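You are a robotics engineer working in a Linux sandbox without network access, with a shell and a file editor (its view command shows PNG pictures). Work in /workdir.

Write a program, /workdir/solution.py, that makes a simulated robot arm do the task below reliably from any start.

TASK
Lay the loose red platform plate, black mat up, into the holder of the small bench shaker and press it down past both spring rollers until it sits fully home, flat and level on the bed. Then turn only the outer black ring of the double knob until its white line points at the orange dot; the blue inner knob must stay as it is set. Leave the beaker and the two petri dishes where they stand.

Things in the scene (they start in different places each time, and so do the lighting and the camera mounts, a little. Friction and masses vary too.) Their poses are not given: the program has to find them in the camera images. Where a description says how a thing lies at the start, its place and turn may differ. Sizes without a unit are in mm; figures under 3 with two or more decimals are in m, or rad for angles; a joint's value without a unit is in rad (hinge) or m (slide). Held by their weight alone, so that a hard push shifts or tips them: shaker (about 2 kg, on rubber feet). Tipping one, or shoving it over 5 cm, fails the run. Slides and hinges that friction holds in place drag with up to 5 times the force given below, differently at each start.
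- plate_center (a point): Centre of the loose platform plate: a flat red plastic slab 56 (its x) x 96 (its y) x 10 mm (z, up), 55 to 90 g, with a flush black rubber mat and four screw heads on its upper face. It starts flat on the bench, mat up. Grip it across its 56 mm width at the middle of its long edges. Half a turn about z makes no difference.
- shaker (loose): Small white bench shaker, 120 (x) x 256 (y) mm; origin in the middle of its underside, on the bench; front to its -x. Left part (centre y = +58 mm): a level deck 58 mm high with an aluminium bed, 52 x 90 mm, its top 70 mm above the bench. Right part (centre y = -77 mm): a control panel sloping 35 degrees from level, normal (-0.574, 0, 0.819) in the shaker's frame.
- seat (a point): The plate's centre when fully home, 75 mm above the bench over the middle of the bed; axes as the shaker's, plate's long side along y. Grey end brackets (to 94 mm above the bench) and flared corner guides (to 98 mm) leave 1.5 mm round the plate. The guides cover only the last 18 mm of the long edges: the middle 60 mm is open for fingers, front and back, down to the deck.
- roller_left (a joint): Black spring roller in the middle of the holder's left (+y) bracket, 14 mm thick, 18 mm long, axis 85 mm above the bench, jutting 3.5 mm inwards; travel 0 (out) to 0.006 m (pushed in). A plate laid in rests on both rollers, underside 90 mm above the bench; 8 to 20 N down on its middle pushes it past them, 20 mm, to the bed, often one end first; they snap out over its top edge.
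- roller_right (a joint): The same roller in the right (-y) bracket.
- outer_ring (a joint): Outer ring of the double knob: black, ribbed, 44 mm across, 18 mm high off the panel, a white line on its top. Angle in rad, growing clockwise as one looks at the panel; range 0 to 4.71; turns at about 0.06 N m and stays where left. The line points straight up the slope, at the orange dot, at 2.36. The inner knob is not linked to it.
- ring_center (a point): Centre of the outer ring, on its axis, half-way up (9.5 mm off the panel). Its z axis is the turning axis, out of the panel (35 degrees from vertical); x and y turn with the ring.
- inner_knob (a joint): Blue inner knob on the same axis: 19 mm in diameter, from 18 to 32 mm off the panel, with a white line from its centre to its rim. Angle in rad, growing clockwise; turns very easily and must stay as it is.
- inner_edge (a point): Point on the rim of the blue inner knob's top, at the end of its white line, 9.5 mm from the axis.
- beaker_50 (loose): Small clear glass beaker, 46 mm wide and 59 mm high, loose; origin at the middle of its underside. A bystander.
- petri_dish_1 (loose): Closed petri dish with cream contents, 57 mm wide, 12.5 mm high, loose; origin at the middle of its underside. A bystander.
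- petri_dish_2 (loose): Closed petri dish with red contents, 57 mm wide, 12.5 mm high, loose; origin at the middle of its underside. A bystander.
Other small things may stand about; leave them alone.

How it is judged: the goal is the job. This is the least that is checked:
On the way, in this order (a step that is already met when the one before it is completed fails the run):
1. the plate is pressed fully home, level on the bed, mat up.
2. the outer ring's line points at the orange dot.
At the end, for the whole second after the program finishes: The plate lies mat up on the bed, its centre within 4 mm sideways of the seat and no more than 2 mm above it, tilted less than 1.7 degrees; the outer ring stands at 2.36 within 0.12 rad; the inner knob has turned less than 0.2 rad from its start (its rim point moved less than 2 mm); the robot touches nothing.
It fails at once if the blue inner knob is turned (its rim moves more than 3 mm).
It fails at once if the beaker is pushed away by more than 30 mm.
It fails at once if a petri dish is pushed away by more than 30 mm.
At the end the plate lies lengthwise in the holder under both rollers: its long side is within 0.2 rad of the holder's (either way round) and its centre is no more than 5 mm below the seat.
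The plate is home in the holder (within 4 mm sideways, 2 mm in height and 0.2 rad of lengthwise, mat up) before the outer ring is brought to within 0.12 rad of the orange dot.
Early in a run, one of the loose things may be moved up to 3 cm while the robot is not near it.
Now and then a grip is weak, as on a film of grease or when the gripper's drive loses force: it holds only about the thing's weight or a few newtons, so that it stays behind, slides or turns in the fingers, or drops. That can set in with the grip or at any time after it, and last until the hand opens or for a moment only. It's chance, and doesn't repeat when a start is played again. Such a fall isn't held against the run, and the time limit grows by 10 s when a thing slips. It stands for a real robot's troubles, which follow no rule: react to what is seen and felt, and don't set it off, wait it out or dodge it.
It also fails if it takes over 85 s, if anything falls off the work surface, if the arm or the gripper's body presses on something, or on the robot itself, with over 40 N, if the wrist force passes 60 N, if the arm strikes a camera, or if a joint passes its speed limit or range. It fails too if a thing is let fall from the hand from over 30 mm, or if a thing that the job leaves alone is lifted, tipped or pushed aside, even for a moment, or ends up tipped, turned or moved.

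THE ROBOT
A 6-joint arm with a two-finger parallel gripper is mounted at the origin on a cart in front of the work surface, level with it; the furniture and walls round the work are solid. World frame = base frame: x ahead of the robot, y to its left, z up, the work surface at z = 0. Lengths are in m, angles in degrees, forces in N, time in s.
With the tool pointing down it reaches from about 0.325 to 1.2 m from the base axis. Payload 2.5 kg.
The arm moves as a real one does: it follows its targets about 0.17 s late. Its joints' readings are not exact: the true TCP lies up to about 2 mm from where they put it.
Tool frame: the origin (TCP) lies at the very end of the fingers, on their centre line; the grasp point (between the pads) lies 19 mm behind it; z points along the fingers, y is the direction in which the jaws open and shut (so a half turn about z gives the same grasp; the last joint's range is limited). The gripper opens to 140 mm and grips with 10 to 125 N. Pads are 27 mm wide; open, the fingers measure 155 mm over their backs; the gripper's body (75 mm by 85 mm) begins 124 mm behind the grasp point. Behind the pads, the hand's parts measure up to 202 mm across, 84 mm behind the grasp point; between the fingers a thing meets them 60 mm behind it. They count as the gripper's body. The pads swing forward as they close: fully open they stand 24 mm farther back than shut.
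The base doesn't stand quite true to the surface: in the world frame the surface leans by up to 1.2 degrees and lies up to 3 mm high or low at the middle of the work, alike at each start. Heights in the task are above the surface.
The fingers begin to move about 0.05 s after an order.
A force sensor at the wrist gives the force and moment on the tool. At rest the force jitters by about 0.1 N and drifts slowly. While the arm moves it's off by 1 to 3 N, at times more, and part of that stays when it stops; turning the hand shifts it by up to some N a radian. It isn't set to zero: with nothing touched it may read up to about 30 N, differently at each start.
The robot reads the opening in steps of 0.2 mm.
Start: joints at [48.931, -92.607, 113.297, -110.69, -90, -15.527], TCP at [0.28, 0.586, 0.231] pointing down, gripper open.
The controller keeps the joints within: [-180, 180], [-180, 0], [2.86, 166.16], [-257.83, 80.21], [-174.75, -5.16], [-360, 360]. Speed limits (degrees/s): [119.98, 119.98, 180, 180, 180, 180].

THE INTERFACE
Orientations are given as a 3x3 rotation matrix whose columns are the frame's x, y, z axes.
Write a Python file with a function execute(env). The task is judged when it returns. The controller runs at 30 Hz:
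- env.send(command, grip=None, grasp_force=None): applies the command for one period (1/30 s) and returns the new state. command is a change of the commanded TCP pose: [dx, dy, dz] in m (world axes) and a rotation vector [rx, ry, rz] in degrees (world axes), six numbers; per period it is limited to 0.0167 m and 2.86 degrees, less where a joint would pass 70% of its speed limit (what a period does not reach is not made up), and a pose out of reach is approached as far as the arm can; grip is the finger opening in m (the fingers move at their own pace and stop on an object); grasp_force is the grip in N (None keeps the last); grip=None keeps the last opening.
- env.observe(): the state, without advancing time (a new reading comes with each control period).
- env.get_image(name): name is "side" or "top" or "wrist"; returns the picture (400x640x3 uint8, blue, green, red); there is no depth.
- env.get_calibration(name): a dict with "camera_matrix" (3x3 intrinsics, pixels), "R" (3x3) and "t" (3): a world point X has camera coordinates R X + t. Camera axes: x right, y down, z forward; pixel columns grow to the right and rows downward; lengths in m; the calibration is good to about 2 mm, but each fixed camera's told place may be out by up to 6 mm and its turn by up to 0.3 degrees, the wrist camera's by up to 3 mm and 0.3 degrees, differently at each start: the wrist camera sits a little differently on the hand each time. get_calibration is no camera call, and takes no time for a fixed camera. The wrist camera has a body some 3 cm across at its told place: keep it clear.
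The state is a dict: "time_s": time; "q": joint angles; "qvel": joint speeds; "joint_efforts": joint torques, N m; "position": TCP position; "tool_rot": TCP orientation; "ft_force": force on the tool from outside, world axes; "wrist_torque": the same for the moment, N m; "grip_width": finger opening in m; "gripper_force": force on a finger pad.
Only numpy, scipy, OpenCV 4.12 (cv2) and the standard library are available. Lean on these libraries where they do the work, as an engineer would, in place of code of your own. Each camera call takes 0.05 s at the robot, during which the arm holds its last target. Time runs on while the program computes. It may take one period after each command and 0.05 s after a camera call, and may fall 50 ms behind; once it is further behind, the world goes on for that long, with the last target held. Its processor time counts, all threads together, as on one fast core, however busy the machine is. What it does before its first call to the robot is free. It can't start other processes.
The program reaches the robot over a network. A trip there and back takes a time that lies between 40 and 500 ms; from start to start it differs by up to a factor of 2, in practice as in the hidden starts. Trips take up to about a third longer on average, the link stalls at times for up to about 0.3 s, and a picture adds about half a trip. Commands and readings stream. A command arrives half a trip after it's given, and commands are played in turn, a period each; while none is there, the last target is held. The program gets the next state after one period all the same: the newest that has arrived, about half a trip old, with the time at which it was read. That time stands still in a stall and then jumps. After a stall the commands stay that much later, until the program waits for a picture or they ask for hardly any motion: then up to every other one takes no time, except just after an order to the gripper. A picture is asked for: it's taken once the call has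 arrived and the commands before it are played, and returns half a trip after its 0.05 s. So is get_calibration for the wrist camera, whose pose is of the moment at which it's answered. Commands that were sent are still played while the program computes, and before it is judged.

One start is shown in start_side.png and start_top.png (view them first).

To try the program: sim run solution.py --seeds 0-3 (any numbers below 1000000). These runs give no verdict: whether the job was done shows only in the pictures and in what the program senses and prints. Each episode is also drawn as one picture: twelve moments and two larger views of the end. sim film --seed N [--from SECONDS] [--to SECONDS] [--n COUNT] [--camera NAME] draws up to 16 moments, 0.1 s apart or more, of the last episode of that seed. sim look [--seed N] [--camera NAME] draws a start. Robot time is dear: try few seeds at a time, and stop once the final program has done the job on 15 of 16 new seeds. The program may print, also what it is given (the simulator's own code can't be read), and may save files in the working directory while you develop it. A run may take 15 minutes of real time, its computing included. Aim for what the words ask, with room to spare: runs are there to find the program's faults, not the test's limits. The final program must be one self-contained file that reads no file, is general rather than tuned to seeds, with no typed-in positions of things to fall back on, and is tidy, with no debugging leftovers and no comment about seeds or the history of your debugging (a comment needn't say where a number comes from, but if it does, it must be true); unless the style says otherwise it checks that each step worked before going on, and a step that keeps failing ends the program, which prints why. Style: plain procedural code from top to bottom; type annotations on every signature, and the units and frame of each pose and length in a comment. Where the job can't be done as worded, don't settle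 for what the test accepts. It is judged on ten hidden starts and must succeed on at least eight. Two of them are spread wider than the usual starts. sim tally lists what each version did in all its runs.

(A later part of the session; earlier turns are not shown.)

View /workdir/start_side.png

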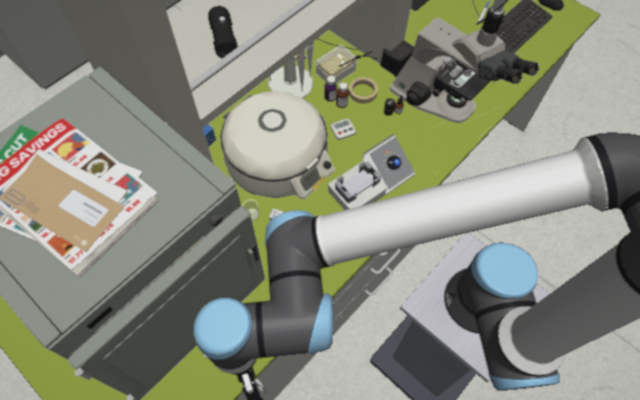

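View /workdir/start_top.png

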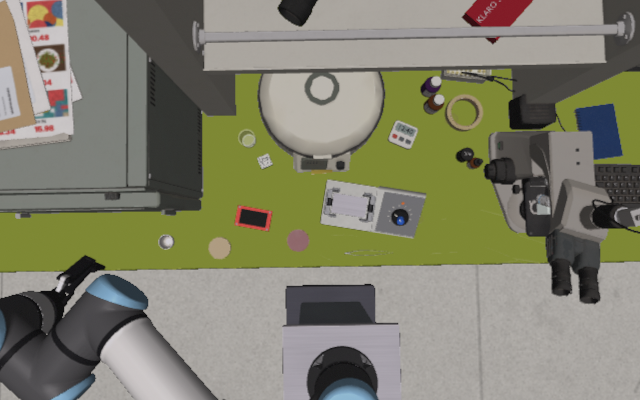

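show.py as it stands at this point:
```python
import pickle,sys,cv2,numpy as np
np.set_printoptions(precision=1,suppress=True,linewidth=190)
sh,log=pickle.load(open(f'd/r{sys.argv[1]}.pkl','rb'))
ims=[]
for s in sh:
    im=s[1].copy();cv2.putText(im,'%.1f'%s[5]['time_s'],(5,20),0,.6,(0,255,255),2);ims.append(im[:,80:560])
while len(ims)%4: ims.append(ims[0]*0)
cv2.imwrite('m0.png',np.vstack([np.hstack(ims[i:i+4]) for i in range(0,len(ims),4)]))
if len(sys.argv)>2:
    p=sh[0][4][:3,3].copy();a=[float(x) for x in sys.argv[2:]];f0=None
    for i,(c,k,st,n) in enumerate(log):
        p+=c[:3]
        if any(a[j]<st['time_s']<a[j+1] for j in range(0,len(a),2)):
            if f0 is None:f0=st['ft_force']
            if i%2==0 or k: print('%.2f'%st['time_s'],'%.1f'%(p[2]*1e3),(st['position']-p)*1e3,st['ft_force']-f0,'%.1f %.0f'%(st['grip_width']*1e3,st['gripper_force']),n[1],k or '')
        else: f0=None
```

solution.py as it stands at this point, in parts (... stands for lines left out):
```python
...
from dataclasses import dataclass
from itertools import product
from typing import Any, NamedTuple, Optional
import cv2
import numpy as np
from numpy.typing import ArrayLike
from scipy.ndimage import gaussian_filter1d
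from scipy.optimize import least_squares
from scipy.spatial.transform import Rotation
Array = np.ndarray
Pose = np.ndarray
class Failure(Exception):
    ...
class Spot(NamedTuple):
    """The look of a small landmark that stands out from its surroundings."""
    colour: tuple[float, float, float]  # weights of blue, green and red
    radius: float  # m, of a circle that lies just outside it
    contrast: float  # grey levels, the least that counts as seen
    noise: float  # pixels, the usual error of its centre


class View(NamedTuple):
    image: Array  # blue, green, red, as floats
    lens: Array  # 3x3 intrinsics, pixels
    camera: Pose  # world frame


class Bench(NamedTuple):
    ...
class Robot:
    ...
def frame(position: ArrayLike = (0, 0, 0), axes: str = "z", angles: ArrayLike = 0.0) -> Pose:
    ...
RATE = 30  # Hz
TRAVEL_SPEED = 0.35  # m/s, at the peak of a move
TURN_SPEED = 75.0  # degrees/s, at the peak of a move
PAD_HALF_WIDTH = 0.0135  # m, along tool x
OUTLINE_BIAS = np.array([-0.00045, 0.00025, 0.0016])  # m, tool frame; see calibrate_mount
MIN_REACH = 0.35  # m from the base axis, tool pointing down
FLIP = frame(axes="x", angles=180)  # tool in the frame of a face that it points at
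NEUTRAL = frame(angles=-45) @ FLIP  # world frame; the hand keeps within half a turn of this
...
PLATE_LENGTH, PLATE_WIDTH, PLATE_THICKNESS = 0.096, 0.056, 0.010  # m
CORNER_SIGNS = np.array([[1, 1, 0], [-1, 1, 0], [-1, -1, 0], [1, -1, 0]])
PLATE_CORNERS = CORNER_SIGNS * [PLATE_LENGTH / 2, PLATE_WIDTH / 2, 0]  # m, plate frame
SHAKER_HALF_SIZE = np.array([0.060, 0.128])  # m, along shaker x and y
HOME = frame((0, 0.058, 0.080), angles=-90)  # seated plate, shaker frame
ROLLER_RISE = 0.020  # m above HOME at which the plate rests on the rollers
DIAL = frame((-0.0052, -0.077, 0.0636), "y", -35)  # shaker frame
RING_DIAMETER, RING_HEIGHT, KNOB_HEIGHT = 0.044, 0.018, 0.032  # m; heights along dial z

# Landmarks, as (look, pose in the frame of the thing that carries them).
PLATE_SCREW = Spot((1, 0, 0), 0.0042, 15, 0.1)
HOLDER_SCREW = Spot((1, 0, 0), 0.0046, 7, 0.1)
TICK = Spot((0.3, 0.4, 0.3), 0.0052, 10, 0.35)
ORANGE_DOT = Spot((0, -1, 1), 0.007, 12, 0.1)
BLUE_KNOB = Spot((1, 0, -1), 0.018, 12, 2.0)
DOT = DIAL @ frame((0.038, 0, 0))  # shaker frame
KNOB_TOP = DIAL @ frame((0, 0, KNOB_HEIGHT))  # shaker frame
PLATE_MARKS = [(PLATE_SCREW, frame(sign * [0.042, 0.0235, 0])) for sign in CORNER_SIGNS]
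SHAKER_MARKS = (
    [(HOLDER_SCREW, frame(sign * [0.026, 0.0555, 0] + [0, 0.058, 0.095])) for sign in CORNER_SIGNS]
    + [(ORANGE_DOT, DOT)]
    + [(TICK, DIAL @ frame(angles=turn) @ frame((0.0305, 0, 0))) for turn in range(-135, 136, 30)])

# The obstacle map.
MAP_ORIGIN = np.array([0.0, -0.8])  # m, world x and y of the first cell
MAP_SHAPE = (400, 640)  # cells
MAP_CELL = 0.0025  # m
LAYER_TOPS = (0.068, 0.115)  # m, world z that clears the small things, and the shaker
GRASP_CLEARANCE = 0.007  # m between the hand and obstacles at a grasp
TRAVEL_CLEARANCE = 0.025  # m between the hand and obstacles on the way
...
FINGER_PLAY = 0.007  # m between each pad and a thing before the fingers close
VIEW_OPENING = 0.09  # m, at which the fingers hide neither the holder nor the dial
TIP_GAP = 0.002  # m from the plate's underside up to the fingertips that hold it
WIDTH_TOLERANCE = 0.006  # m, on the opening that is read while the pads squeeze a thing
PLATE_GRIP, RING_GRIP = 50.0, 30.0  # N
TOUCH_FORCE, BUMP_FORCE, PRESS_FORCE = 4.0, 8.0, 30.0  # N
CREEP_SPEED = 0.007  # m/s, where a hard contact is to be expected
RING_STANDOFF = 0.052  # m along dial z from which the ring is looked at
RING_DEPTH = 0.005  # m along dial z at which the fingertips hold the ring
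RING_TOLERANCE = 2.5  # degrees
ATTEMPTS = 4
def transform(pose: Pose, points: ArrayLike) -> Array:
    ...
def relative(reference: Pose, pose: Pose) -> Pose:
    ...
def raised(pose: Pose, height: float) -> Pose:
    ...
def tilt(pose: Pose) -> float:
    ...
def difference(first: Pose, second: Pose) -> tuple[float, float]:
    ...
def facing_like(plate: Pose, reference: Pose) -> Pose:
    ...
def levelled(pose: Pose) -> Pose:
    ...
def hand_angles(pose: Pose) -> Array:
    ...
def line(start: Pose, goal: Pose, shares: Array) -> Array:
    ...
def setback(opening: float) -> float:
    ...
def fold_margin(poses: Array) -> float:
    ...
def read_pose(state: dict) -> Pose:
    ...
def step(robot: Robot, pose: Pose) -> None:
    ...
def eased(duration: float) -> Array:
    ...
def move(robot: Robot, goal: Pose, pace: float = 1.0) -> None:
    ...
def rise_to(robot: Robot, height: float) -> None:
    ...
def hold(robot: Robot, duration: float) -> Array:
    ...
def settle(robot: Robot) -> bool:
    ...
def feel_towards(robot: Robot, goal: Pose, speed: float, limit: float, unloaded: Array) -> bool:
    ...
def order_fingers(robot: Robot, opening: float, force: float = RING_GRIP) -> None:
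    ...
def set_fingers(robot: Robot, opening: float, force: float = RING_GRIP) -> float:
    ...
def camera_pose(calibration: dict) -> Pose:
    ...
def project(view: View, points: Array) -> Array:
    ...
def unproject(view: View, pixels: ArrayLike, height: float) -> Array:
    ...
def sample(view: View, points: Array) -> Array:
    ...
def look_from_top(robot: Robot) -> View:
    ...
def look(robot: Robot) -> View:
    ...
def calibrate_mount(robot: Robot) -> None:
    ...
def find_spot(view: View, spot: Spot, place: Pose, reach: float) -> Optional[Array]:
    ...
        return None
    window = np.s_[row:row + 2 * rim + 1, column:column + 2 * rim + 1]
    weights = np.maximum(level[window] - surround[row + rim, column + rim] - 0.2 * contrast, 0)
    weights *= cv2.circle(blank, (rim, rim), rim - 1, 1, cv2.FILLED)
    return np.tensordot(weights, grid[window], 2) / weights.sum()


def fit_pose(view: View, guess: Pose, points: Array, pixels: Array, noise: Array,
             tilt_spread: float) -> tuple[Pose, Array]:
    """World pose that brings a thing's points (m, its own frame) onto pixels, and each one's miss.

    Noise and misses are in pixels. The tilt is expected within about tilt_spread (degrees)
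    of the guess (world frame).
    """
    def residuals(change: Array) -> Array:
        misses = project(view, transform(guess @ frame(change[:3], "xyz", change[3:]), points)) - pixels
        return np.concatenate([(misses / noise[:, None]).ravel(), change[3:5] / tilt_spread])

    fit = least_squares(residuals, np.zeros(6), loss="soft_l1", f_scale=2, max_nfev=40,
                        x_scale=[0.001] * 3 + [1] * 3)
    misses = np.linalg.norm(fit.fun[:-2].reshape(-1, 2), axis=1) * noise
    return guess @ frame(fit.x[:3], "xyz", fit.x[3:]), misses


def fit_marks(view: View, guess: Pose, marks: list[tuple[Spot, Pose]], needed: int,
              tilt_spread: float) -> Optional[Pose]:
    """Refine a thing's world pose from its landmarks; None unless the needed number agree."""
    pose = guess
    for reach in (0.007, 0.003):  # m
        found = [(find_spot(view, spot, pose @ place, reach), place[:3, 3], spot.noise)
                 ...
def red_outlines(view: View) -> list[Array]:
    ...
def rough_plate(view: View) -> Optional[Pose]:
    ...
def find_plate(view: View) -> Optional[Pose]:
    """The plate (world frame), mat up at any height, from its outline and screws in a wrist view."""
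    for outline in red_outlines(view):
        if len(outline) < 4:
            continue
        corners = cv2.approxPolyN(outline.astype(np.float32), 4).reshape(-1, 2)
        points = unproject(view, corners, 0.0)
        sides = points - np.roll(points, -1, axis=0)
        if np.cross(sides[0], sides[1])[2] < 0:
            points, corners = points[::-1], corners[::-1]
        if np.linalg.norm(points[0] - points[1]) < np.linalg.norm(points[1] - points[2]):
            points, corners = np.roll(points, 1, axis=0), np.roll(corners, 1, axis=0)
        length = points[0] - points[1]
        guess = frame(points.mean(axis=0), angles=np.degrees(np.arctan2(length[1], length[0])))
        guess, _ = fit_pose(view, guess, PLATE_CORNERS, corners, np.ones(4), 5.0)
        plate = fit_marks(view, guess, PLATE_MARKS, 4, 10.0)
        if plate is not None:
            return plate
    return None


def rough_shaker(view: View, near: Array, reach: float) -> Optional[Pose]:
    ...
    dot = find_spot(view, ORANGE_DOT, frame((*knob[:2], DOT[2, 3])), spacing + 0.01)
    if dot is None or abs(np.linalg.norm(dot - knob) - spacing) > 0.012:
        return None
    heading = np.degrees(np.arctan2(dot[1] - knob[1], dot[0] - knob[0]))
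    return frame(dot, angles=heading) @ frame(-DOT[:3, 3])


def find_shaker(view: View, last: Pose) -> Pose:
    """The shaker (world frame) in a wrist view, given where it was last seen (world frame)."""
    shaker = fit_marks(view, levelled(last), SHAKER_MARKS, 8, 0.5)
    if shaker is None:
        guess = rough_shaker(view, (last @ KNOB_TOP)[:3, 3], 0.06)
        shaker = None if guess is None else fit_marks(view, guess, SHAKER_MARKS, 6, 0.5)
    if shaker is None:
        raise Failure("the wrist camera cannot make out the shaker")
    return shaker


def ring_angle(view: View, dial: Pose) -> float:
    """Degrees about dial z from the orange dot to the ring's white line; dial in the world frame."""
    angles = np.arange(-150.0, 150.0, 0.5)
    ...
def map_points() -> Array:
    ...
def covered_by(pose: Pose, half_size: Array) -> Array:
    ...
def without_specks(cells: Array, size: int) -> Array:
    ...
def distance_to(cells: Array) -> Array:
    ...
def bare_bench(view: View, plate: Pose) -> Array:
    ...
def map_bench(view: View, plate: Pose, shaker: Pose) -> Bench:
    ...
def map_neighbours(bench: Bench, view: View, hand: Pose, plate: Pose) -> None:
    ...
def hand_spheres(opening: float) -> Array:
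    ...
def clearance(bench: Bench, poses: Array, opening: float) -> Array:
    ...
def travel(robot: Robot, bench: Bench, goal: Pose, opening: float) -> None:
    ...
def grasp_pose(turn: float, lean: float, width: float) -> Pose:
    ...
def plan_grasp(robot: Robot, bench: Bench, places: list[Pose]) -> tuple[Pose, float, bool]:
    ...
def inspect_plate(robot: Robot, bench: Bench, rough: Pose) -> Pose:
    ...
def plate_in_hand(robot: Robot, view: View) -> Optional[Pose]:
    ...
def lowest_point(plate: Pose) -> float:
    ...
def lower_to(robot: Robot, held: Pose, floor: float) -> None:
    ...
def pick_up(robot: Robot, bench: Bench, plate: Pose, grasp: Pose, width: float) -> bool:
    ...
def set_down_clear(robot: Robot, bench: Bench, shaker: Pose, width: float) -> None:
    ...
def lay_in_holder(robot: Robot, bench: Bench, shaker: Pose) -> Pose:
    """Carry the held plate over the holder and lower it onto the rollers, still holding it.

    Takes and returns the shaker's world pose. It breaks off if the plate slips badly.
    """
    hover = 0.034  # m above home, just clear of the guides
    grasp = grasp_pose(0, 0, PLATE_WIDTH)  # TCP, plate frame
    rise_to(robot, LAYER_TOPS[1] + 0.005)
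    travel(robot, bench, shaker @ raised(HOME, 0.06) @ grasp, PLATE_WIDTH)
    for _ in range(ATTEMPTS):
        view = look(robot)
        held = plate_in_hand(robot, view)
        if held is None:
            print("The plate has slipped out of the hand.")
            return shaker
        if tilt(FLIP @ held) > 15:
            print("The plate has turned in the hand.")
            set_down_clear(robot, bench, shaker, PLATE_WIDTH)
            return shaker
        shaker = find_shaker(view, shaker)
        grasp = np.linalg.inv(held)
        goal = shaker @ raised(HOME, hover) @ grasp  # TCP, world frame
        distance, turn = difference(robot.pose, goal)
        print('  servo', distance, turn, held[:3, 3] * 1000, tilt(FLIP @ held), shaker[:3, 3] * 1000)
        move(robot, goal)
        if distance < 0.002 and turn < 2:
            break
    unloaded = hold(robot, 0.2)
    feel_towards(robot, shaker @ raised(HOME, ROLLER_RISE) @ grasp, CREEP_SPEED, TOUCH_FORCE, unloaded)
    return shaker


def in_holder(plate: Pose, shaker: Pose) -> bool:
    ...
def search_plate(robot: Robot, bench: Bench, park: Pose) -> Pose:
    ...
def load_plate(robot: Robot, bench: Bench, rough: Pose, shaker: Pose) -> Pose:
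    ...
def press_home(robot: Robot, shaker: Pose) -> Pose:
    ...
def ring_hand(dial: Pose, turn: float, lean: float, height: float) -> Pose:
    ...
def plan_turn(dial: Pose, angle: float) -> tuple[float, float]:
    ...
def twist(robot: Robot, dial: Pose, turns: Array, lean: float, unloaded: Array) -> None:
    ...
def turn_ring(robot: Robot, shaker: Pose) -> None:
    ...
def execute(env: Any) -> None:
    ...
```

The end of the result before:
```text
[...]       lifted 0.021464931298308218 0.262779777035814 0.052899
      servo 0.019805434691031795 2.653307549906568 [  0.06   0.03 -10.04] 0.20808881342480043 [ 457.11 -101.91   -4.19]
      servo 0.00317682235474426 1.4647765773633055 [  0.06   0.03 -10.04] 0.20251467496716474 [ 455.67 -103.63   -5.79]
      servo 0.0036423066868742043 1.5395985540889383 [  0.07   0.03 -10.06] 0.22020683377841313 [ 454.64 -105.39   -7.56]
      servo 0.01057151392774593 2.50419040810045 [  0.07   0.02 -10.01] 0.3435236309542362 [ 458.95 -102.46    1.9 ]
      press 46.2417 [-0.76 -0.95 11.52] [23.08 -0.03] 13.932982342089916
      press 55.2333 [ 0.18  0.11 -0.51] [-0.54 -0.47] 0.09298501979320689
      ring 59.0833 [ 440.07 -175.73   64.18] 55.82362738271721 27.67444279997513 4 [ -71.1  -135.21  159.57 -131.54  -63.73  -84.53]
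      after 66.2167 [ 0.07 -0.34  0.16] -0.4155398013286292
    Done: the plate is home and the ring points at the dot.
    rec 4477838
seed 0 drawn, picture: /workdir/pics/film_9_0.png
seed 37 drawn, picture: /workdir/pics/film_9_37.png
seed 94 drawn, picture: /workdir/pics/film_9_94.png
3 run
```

```bash
cd /workdir; cat > dbg.py <<'E'
import pickle,sys
from solution import *
import solution as S
np.set_printoptions(precision=2,suppress=True,linewidth=170)
near=[m for m in SHAKER_MARKS if m[1][1,3]<.058]
for key,g in(('4608971',frame((.468,-.173,0),angles=-11)),('4660121',frame((.469,-.1186,0),angles=2)),('4477838',frame((.4577,-.099,0),angles=-9))):
  sh,_=pickle.load(open(f'd/r{key}.pkl','rb'));print(key)
  for s in sh:
    if s[0]=='top' or s[4][1,3]>0:continue
    v=View(s[1].astype('f'),s[2],s[3]);o=[]
    k=rough_shaker(v,(g@KNOB_TOP)[:3,3],.06)
    for m in(SHAKER_MARKS,near):
        p=fit_marks(v,k,m,6,.5) if k is not None else None
        o.append(None if p is None else ((p@HOME)[:3,3]*1e3,Rotation.from_matrix(p[:3,:3]).as_euler('xyz',degrees=True)))
    print('%.1f'%s[5]['time_s'],'%.3f'%s[5]['grip_width'],*o[0],'|',*o[1],[int(find_spot(v,a,p@b,.007) is not None) for a,b in SHAKER_MARKS[:5]])
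E
python3 dbg.py; python3 show.py 4608971 40 45.5 53 58.2| cut -c1-90 | awk 'NR%3==0'
```

View /workdir/m0.png

```text
4608971
30.5 0.053 [ 477.99 -116.45   79.2 ] [ 0.4  -0.12 -9.79] | [ 477.99 -116.45   79.2 ] [ 0.4  -0.12 -9.79] [0, 1, 1, 1, 1]
31.6 0.053 [ 476.68 -116.45   76.13] [-0.54  0.42 -9.34] | [ 477.63 -116.45   78.88] [ 0.32 -0.08 -9.75] [1, 1, 1, 1, 1]
32.5 0.053 [ 475.5  -116.39   72.79] [-1.46  0.83 -8.87] | [ 477.62 -116.35   78.88] [ 0.3  -0.02 -9.76] [1, 1, 1, 1, 1]
33.5 0.053 [ 477.71 -116.35   80.31] [ 0.86  0.13 -9.81] | [ 477.57 -116.39   78.65] [ 0.27  0.02 -9.76] [1, 1, 1, 1, 1]
38.0 0.070 [ 478.05 -116.18   79.14] [ 0.43  0.08 -9.75] | [ 478.11 -116.2    78.81] [ 0.32 -0.04 -9.77] [1, 1, 1, 1, 1]
38.0 0.070 [ 478.07 -116.2    79.1 ] [ 0.44  0.09 -9.75] | [ 478.12 -116.21   78.89] [ 0.37 -0.03 -9.78] [1, 1, 1, 1, 1]
46.9 0.090 [ 478.11 -116.24   79.2 ] [ 0.46  0.04 -9.76] | [ 478.17 -116.26   78.8 ] [ 0.34 -0.04 -9.8 ] [1, 1, 1, 1, 1]
46.9 0.090 [ 478.13 -116.25   79.19] [ 0.46  0.02 -9.76] | [ 478.21 -116.26   79.04] [ 0.42 -0.03 -9.81] [1, 1, 1, 1, 1]
51.2 0.090 [ 476.8  -115.94   80.41] [ 0.17  0.69 -9.7 ] | [ 476.86 -115.96   80.27] [ 0.12  0.73 -9.72] [1, 1, 1, 1, 1]
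59.4 0.090 [ 477.07 -116.67   80.03] [ -0.19  -3.65 -10.17] | [ 475.21 -116.5    81.75] [ 0.84 -2.88 -9.23] [1, 0, 1, 1, 1]
4660121
25.2 0.053 [462.78 -60.63  79.64] [-0.2  -0.6   5.27] | [464.68 -60.39  80.97] [ 0.32 -0.2   4.44] [0, 1, 1, 0, 1]
40.16 101.3 [-0.   0.   0.7] [ 0.1 -0.1  0.1] 0.0 0 feel_towards 
40.36 99.9 [0. 0. 2.] [ 0.1 -0.   0.2] 0.0 0 feel_towards 
40.57 98.5 [0.  0.  2.3] [ 0.1 -0.1  0.2] 0.0 0 feel_towards 
40.76 97.1 [-0.   0.   2.3] [ 0.1 -0.   0.3] 0.0 0 feel_towards 
40.95 95.8 [ 0.1 -0.1  2.4] [-1.3  0.2  5.2] 0.0 3 feel_towards 
41.16 94.8 [ 0.5 -0.4  2.5] [-1.6  0.2 11.6] 0.0 6 feel_towards 
41.34 93.9 [ 0.7 -0.4  2.4] [0.2 0.2 9. ] 0.0 5 feel_towards 
41.56 92.9 [ 0.6 -0.3  2.2] [ 0.6 -0.   6.7] 0.0 3 feel_towards 
41.76 91.8 [ 0.4 -0.2  2.3] [0.8 0.2 4.4] 0.0 2 feel_towards 
41.97 90.5 [ 0.3 -0.2  2.3] [ 0.5 -0.4  3. ] 0.0 1 feel_towards 
42.16 89.3 [ 0.2 -0.1  2.3] [ 0.3 -0.3  3.1] 0.0 1 feel_towards 
42.36 88.0 [ 0.2 -0.1  2.3] [ 0.3 -0.3  2.9] 0.0 1 feel_towards 
42.57 86.8 [ 0.2 -0.1  2.3] [-0.3 -0.3  3.4] 0.0 2 feel_towards 
42.76 85.5 [ 0.2 -0.1  2.3] [ 0.1 -0.1  3. ] 0.0 1 feel_towards 
42.96 84.3 [ 0.2 -0.1  2.3] [ 0.1 -0.1  3.2] 0.0 2 feel_towards 
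43.16 83.0 [ 0.2 -0.1  2.3] [0.1 0.1 3.2] 0.0 2 feel_towards 
43.37 81.8 [ 0.2 -0.1  2.2] [0.4 0.  1.6] 0.0 1 feel_towards 
43.56 80.6 [0.  0.  2.1] [ 0.2  0.1 -0. ] 0.0 0 feel_towards 
43.77 80.6 [-0.   0.   0.7] [-0.  -0.2  0.3] 0.0 0 feel_towards 
43.88 80.5 [-0.   0.   0.3] [ 0.1 -0.3  0.2] 0.0 0 feel_towards 
44.17 80.1 [-0.   0.   0.5] [ 0.2 -0.1  0.2] 0.0 0 feel_towards 
44.35 79.5 [0.  0.  0.9] [-0.1 -0.2  0. ] 0.0 0 feel_towards 
44.57 78.9 [-0.  0.  1.] [-0.  -0.1  0.1] 0.0 0 feel_towards 
44.77 78.3 [-0.   0.1  1. ] [ 0.  -0.1  0.1] 0.0 0 feel_towards 
44.96 77.8 [ 0.3 -0.1  1.2] [-1.8  1.   8.8] 0.0 4 feel_towards 
45.16 77.6 [ 0.6 -0.4  1.3] [-3.4  2.1 16.9] 0.0 8 feel_towards 
45.35 77.9 [ 0.6 -0.4  1. ] [-5.8  3.9 23.8] 0.0 12 move 
53.07 71.0 [-4.4  0.7  6.5] [-0.   0.2  0.2] 57.9 0 feel_towards 
53.27 67.1 [-4.4  0.7  6.6] [ 0.2 -0.2  0.3] 57.9 0 feel_towards 
53.47 66.7 [-2.   0.4  3. ] [-0.2  0.1  0.7] 57.9 0 feel_towards 
53.66 66.7 [-0.3  0.1  0.4] [ 0.3  0.3 -0.2] 57.9 0 feel_towards 
53.81 66.7 [-0.1  0.1  0.1] [-0.   0.1 -0.2] 57.9 0 set_fingers 
54.00 66.7 [-0.   0.   0.1] [-11.    7.1  11.7] 41.9 29 set_fingers 
54.21 66.7 [0. 0. 0.] [-10.8   6.7  11.5] 41.9 29 twist 
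54.39 66.8 [ 0.1 -0.  -0. ] [-10.7   6.8  11.3] 41.9 29 twist 
54.61 66.9 [ 0.1 -0.1 -0. ] [-8.2  4.7  8.2] 41.9 29 twist 
54.79 66.9 [ 0.  -0.1 -0.1] [-5.6  2.8  5.1] 41.9 29 twist 
55.00 66.9 [ 0.  0. -0.] [-3.3  1.3  2.6] 41.9 29 twist 
55.20 66.9 [-0. -0.  0.] [-1.4  0.3  0.9] 41.7 29 twist 
55.41 66.9 [-0. -0.  0.] [-0.5 -0.6  0.8] 41.7 29 twist 
55.60 66.9 [-0. -0.  0.] [-0.  -1.3 -0.1] 41.7 30 twist 
55.80 66.9 [-0.  -0.1  0.1] [ 0.1 -1.1 -0.7] 41.7 30 twist 
56.00 66.9 [-0.  -0.1  0. ] [ 0.6 -2.3 -0.2] 41.7 30 twist 
56.20 66.9 [-0.  -0.1  0.1] [ 0.8 -3.2 -1.4] 41.7 30 twist 
56.40 66.9 [-0.  -0.1  0.1] [ 1.5 -4.  -1. ] 41.7 30 twist 
56.61 66.9 [-0.  -0.1  0.1] [ 1.7 -4.6 -1.6] 41.7 30 twist 
56.80 66.9 [-0.1 -0.1  0.1] [ 1.2 -5.9 -1.6] 41.7 30 twist 
57.01 66.9 [-0.1 -0.2  0.1] [-0.2 -5.3 -1.2] 41.7 30 twist 
57.21 66.9 [-0.  -0.2  0.2] [ 0.1 -6.  -1.5] 41.7 30 twist 
57.40 66.9 [-0.1 -0.2  0.1] [ 0.1 -5.8 -1.5] 41.7 30 twist 
57.61 66.9 [-0.1 -0.2  0.1] [-0.5 -6.  -1.4] 41.7 30 twist 
57.80 66.9 [-0.1 -0.2  0.1] [-0.9 -5.6 -0.4] 41.7 30 twist 
58.00 66.9 [-0.1 -0.2  0.1] [-0.8 -5.  -0.3] 41.7 30 twist 
58.13 66.9 [-0.  -0.2  0.1] [-1.2 -4.9 -0.2] 41.7 30 set_fingers 
Traceback (most recent call last):
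  File "/workdir/dbg.py", line 15, in <module>
    print('%.1f'%s[5]['time_s'],'%.3f'%s[5]['grip_width'],*o[0],'|',*o[1],[int(find_spot(v,a,p@b,.007) is not None) for a,b in SHAKER_MARKS[:5]])
    ~~~~~^^^^^^^^^^^^^^^^^^^^^^^^^^^^^^^^^^^^^^^^^^^^^^^^^^^^^^^^^^^^^^^^^^^^^^^^^^^^^^^^^^^^^^^^^^^^^^^^^^^^^^^^^^^^^^^^^^^^^^^^^^^^^^^^^^^^^^^^
TypeError: Value after * must be an iterable, not NoneType
```

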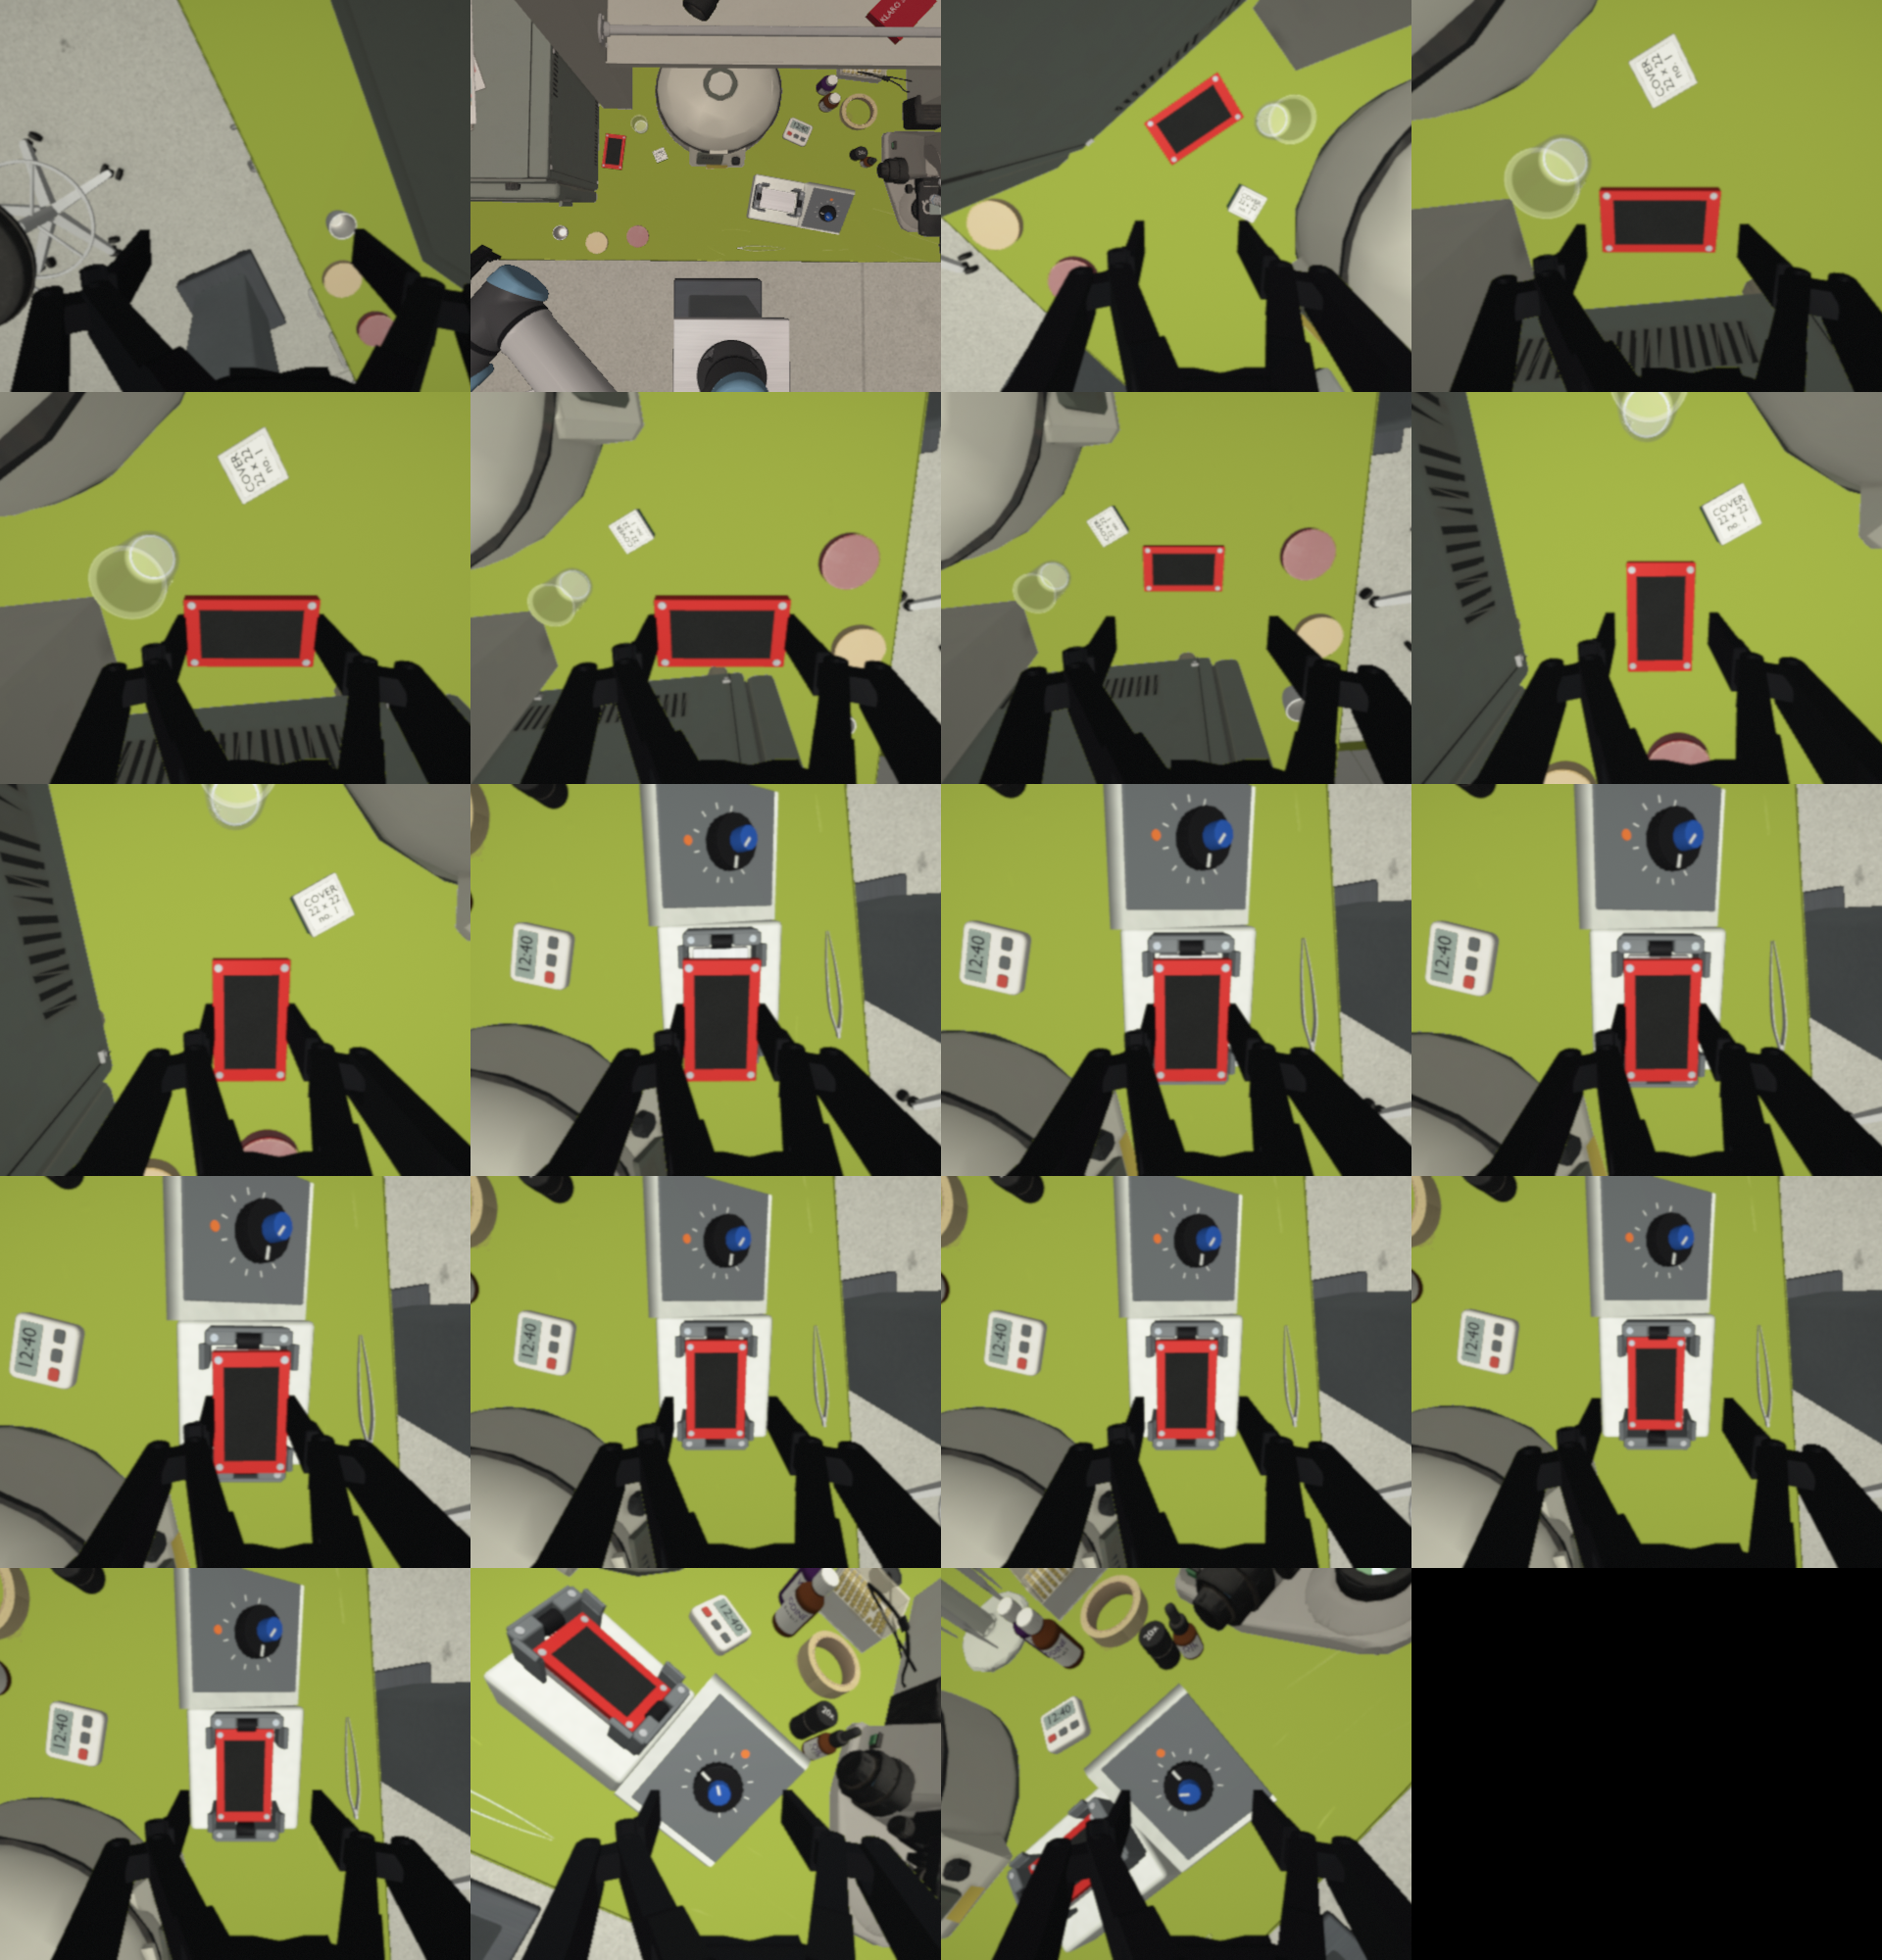

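```bash
cd /workdir; cat > e2.py <<'E'
exec(open('ed.py').read())
rep("HOLDER_SCREW = Spot((1, 0, 0), 0.0046, 7, 0.1)","HOLDER_SCREW = Spot((0, 0.2, 0.8), 0.0046, 7, 0.1)  # blind to the plate's screws on their red ground")
a=s.index("SHAKER_MARKS = (");b=s.index("# The obstacle map.")
s=s[:a]+'''HOLDER_MARKS = [(HOLDER_SCREW, frame(sign * [0.026, 0.0555, 0] + [0, 0.058, 0.095]))
                for sign in CORNER_SIGNS]
DIAL_MARKS = [(ORANGE_DOT, DOT)] + [(TICK, DIAL @ frame(angles=turn) @ frame((0.0305, 0, 0)))
                                    for turn in range(-135, 136, 30)]

'''+s[b:]
fn('fit_pose','''
def fit_pose(view: View, guess: Pose, points: Array, pixels: Array, noise: Array,
             tilt_spread: float) -> tuple[Pose, Array]:
    """World pose that brings a thing's points (m, its own frame) onto pixels, and each one's miss.

    Noise and misses are in pixels; a point that misses by far more than its noise counts little.
    The tilt is expected within about tilt_spread (degrees) of the guess (world frame).
    """
    def changed(change: Array) -> Pose:  # m and degrees, in the frame of the guess
        return guess @ frame(change[:3], "xyz", change[3:])

    def residuals(change: Array) -> Array:
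        misses = (project(view, transform(changed(change), points)) - pixels) / noise[:, None]
        return np.concatenate([2 * np.arcsinh(misses.ravel() / 2), change[3:5] / tilt_spread])

    pose = changed(least_squares(residuals, np.zeros(6), x_scale=[0.001] * 3 + [1] * 3, max_nfev=40).x)
    return pose, np.linalg.norm(project(view, transform(pose, points)) - pixels, axis=1)
''')
fn('fit_marks','''
def fit_marks(view: View, guess: Pose, marks: list[Mark], extra: list[Mark], needed: int,
              tilt_spread: float) -> Optional[Pose]:
    """Refine a thing's world pose from its landmarks; None unless the needed number agree.

    The extra landmarks are easily mistaken, so they join in only once the pose is close.
    """
    pose = guess
    for sought, reach in ((marks, 0.007), (marks + extra, 0.003)):  # m
        found = [(find_spot(view, spot, pose @ place, reach), place[:3, 3], spot.noise)
                 for spot, place in sought]
        found = [mark for mark in found if mark[0] is not None]
        if len(found) < needed:
            return None
        seen, points, noise = map(np.array, zip(*found))
        pose, misses = fit_pose(view, guess, points, project(view, seen), noise, tilt_spread)
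    return pose if np.sum(misses < 0.8) >= needed else None
''')
rep("PLATE_MARKS, 4, 10.0)","PLATE_MARKS, [], 4, 10.0)")
rep("class View(","Mark = tuple[Spot, Pose]  # a landmark's look, and its pose in the frame of the thing that bears it\n\n\nclass View(")
rep("# Landmarks, as (look, pose in the frame of the thing that carries them).","# Landmarks.")
fn('find_shaker','''
def find_shaker(view: View, last: Pose) -> Pose:
    """The shaker (world frame) in a wrist view, given where it was last seen (world frame)."""
    for guess in (levelled(last), rough_shaker(view, (last @ KNOB_TOP)[:3, 3], 0.06)):
        shaker = None if guess is None else fit_marks(view, guess, DIAL_MARKS, HOLDER_MARKS, 7, 0.4)
        if shaker is not None and find_spot(view, ORANGE_DOT, shaker @ DOT, 0.002) is not None:
            return shaker
    raise Failure("the wrist camera cannot make out the shaker")
''')
open('solution.py','w').write(s)
E
python3 e2.py; cat > dbg.py <<'E'
import pickle,sys,time
from solution import *
np.set_printoptions(precision=2,suppress=True,linewidth=170)
rng=np.random.default_rng(0)
for key in sys.argv[1:]:
  sh,_=pickle.load(open(f'd/r{key}.pkl','rb'));print(key)
  v=View(sh[1][1].astype('f'),*sh[1][2:4]);g=rough_shaker(v,unproject(v,v.lens[:2,2],0.),.6)
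  for s in sh:
    if s[0]=='top' or s[4][1,3]>0.02:continue
    v=View(s[1].astype('f'),s[2],s[3])
    try: p=find_shaker(v,g)
    except Failure: print(s[5]['time_s'],'FAIL');continue
    g=p;E=[];nf=0;t=time.process_time()
    for i in range(10):
        try: E.append(np.abs(relative(p@HOME,find_shaker(v,p@frame((*rng.uniform(-1,1,2)*.003*(i+1),0),angles=rng.uniform(-5,5)))@HOME)[:3,3])*1e3)
        except Failure: nf+=1
    print('%.1f'%s[5]['time_s'],'%.3f'%s[5]['grip_width'],(p@HOME)[:3,3]*1e3,Rotation.from_matrix(p[:3,:3]).as_euler('xyz',degrees=True),''.join(str(int(find_spot(v,a,p@b,.003) is not None)) for a,b in HOLDER_MARKS+DIAL_MARKS),'pert',np.max(E,0) if E else 0,nf,'%.2f'%((time.process_time()-t)/10))
E
python3 dbg.py 4608971 4660121 4477838
```

```text
4608971
30.5 0.053 [ 477.97 -116.44   79.19] [ 0.37 -0.1  -9.78] 001110111111111 pert [0.   0.01 0.  ] 0 0.02
31.6 0.053 [ 476.85 -116.45   77.05] [-0.21  0.4  -9.41] 111110111111111 pert [0.   0.   0.02] 0 0.03
32.5 0.053 [ 475.68 -116.36   74.1 ] [-0.93  0.44 -8.94] 111110111111111 pert [0.24 1.87 4.88] 0 0.03
33.5 0.053 [ 477.63 -116.36   79.74] [ 0.66  0.08 -9.77] 011110111111111 pert [0.   0.   0.01] 0 0.02
38.0 0.070 [ 478.05 -116.18   79.13] [ 0.41  0.07 -9.75] 111110111111111 pert [0. 0. 0.] 0 0.02
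38.0 0.070 [ 478.07 -116.2    79.1 ] [ 0.43  0.08 -9.75] 111110111111111 pert [0. 0. 0.] 0 0.02
46.9 0.090 [ 478.11 -116.24   79.18] [ 0.44  0.04 -9.76] 111110111111111 pert [0.   0.   0.01] 0 0.02
46.9 0.090 [ 478.13 -116.25   79.17] [ 0.44  0.03 -9.76] 111110111111111 pert [0.   0.   0.01] 0 0.02
51.2 0.090 [ 476.82 -115.95   80.37] [ 0.17  0.64 -9.7 ] 111111111111111 pert [0.   0.   0.01] 0 0.02
59.4 0.090 [ 476.8  -116.37   80.88] [ 0.34  0.14 -9.67] 100111111111111 pert [0. 0. 0.] 0 0.03
4660121
25.2 0.053 [465.18 -60.44  79.73] [0.12 0.01 4.24] 000010111111111 pert [0.   0.   0.02] 0 0.02
26.2 0.053 [465.12 -60.42  79.28] [0.03 0.01 4.24] 000010111111111 pert [0.   0.   0.01] 0 0.02
4477838
16.5 0.053 [467.39 -43.65  78.38] [ 0.14  0.42 -9.53] 000110111111111 pert [0.   0.01 0.02] 0 0.02
17.5 0.053 [467.2  -43.58  78.56] [ 0.14  0.44 -9.48] 001110111111111 pert [0.25 1.53 1.93] 0 0.02
18.4 0.053 [467.04 -43.5   79.3 ] [ 0.25  0.29 -9.44] 000110111111111 pert [0.   0.   0.01] 0 0.02
19.2 0.053 [467.29 -43.64  78.02] [ 0.    0.4  -9.56] 000110111111111 pert [0.   0.02 0.01] 0 0.02
22.5 0.070 [467.39 -43.34  80.23] [ 0.64  0.31 -9.49] 110110111111111 pert [0. 0. 0.] 0 0.02
24.0 0.070 [467.08 -43.42  80.1 ] [ 0.68  0.42 -9.46] 110110111111111 pert [0.   0.   0.01] 0 0.02
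27.1 0.053 [466.87 -43.58  78.73] [ 0.22  0.33 -9.39] 000110111111111 pert [0.   0.   0.01] 0 0.02
28.3 0.053 [466.99 -43.61  79.07] [ 0.48  0.51 -9.35] 000110111111111 pert [0.07 0.29 0.8 ] 0 0.02
29.2 0.053 [467.31 -43.53  79.07] [ 0.23  0.38 -9.56] 000110111111111 pert [0. 0. 0.] 0 0.02
30.1 0.053 [466.88 -43.6   78.51] [ 0.14  0.33 -9.4 ] 000110111111111 pert [0.   0.01 0.02] 0 0.02
30.9 0.053 [467.1  -43.56  78.43] [ 0.08  0.44 -9.51] 000110111111111 pert [0.   0.01 0.01] 0 0.02
33.1 0.070 [467.19 -43.48  80.19] [ 0.79  0.31 -9.45] 100110111111111 pert [0. 0. 0.] 0 0.02
34.6 0.070 [467.12 -43.44  79.92] [ 0.62  0.36 -9.47] 100110111111111 pert [0.   0.   0.01] 0 0.02
37.7 0.053 [466.9  -43.5   79.31] [ 0.34  0.28 -9.39] 000110111111111 pert [0.   0.   0.01] 0 0.02
39.0 0.053 [466.99 -43.69  78.28] [ 0.25  0.35 -9.41] 000110111111111 pert [0.   0.   0.03] 0 0.02
40.0 0.053 [467.05 -43.66  78.25] [ 0.09  0.41 -9.45] 000110111111111 pert [0.   0.01 0.01] 0 0.02
40.9 0.053 [466.88 -43.78  77.82] [ 0.11  0.42 -9.43] 000110111111111 pert [0.   0.   0.01] 0 0.02
41.8 0.053 [466.6  -43.44  79.77] [ 0.69  0.72 -9.39] 010110111111111 pert [0.   0.   0.01] 0 0.02
46.2 0.070 [467.13 -43.43  79.96] [ 0.62  0.5  -9.38] 110110111111111 pert [0.   0.   0.01] 0 0.02
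46.2 0.070 [467.12 -43.38  79.83] [ 0.56  0.47 -9.37] 110110111111111 pert [0.   0.   0.01] 0 0.02
55.2 0.090 [467.27 -43.37  80.2 ] [ 0.49  0.42 -9.43] 110110111111111 pert [0.   0.   0.01] 0 0.02
55.2 0.090 [467.26 -43.43  80.21] [ 0.58  0.46 -9.41] 110110111111111 pert [0. 0. 0.] 0 0.02
59.1 0.090 [467.2  -43.52  81.53] [ 0.46  0.73 -9.28] 111111111111111 pert [0.   0.01 0.02] 0 0.02
66.2 0.090 [467.44 -43.89  81.54] [ 0.33  0.26 -9.5 ] 110111111111111 pert [0. 0. 0.] 0 0.02
```

```bash
cd /workdir; cat > dbg2.py <<'E'
import pickle,sys,glob
from solution import *
np.set_printoptions(precision=0,suppress=True,linewidth=170)
T=[]
for f in sorted(glob.glob('d/r[0-9]*.pkl')):
  sh,_=pickle.load(open(f,'rb'))
  v=View(sh[1][1].astype('f'),*sh[1][2:4]);g=rough_shaker(v,unproject(v,v.lens[:2,2],0.),.6)
  s=[s for s in sh if s[0]=='wrist' and s[4][1,3]<0.04 and s[5]['grip_width']<.06 and s[4][2,3]>.09][1]
  v=View(s[1].astype('f'),s[2],s[3]);p=find_shaker(v,g);o=[]
  for col in((1,0,0),(0,1,0),(0,0,1)):
    for a,b in HOLDER_MARKS[2:]:
      o.append(max([0]+[c for c in range(2,70,2) if find_spot(v,Spot(col,.0046,c,.1),p@b,.003) is not None]))
  print(f,o)
  Y,X=np.meshgrid(np.arange(-20,25,.25),np.arange(-45,45,.25),indexing='ij')
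  T.append(sample(v,transform(p,np.stack([X/1e3,Y/1e3,X*0+.095],-1))).clip(0,255).astype('u1'))
while len(T)%4:T.append(T[0]*0)
cv2.imwrite('z.png',np.vstack([np.hstack(T[i:i+4]) for i in range(0,len(T),4)]))
E
python3 dbg2.py
```

View /workdir/z.png

```text
d/r4477838.pkl [8, 18, 4, 10, 6, 14]
d/r4606295.pkl [34, 34, 36, 34, 24, 22]
d/r4608971.pkl [68, 68, 68, 66, 62, 60]
d/r4660121.pkl [6, 4, 0, 0, 0, 0]
```

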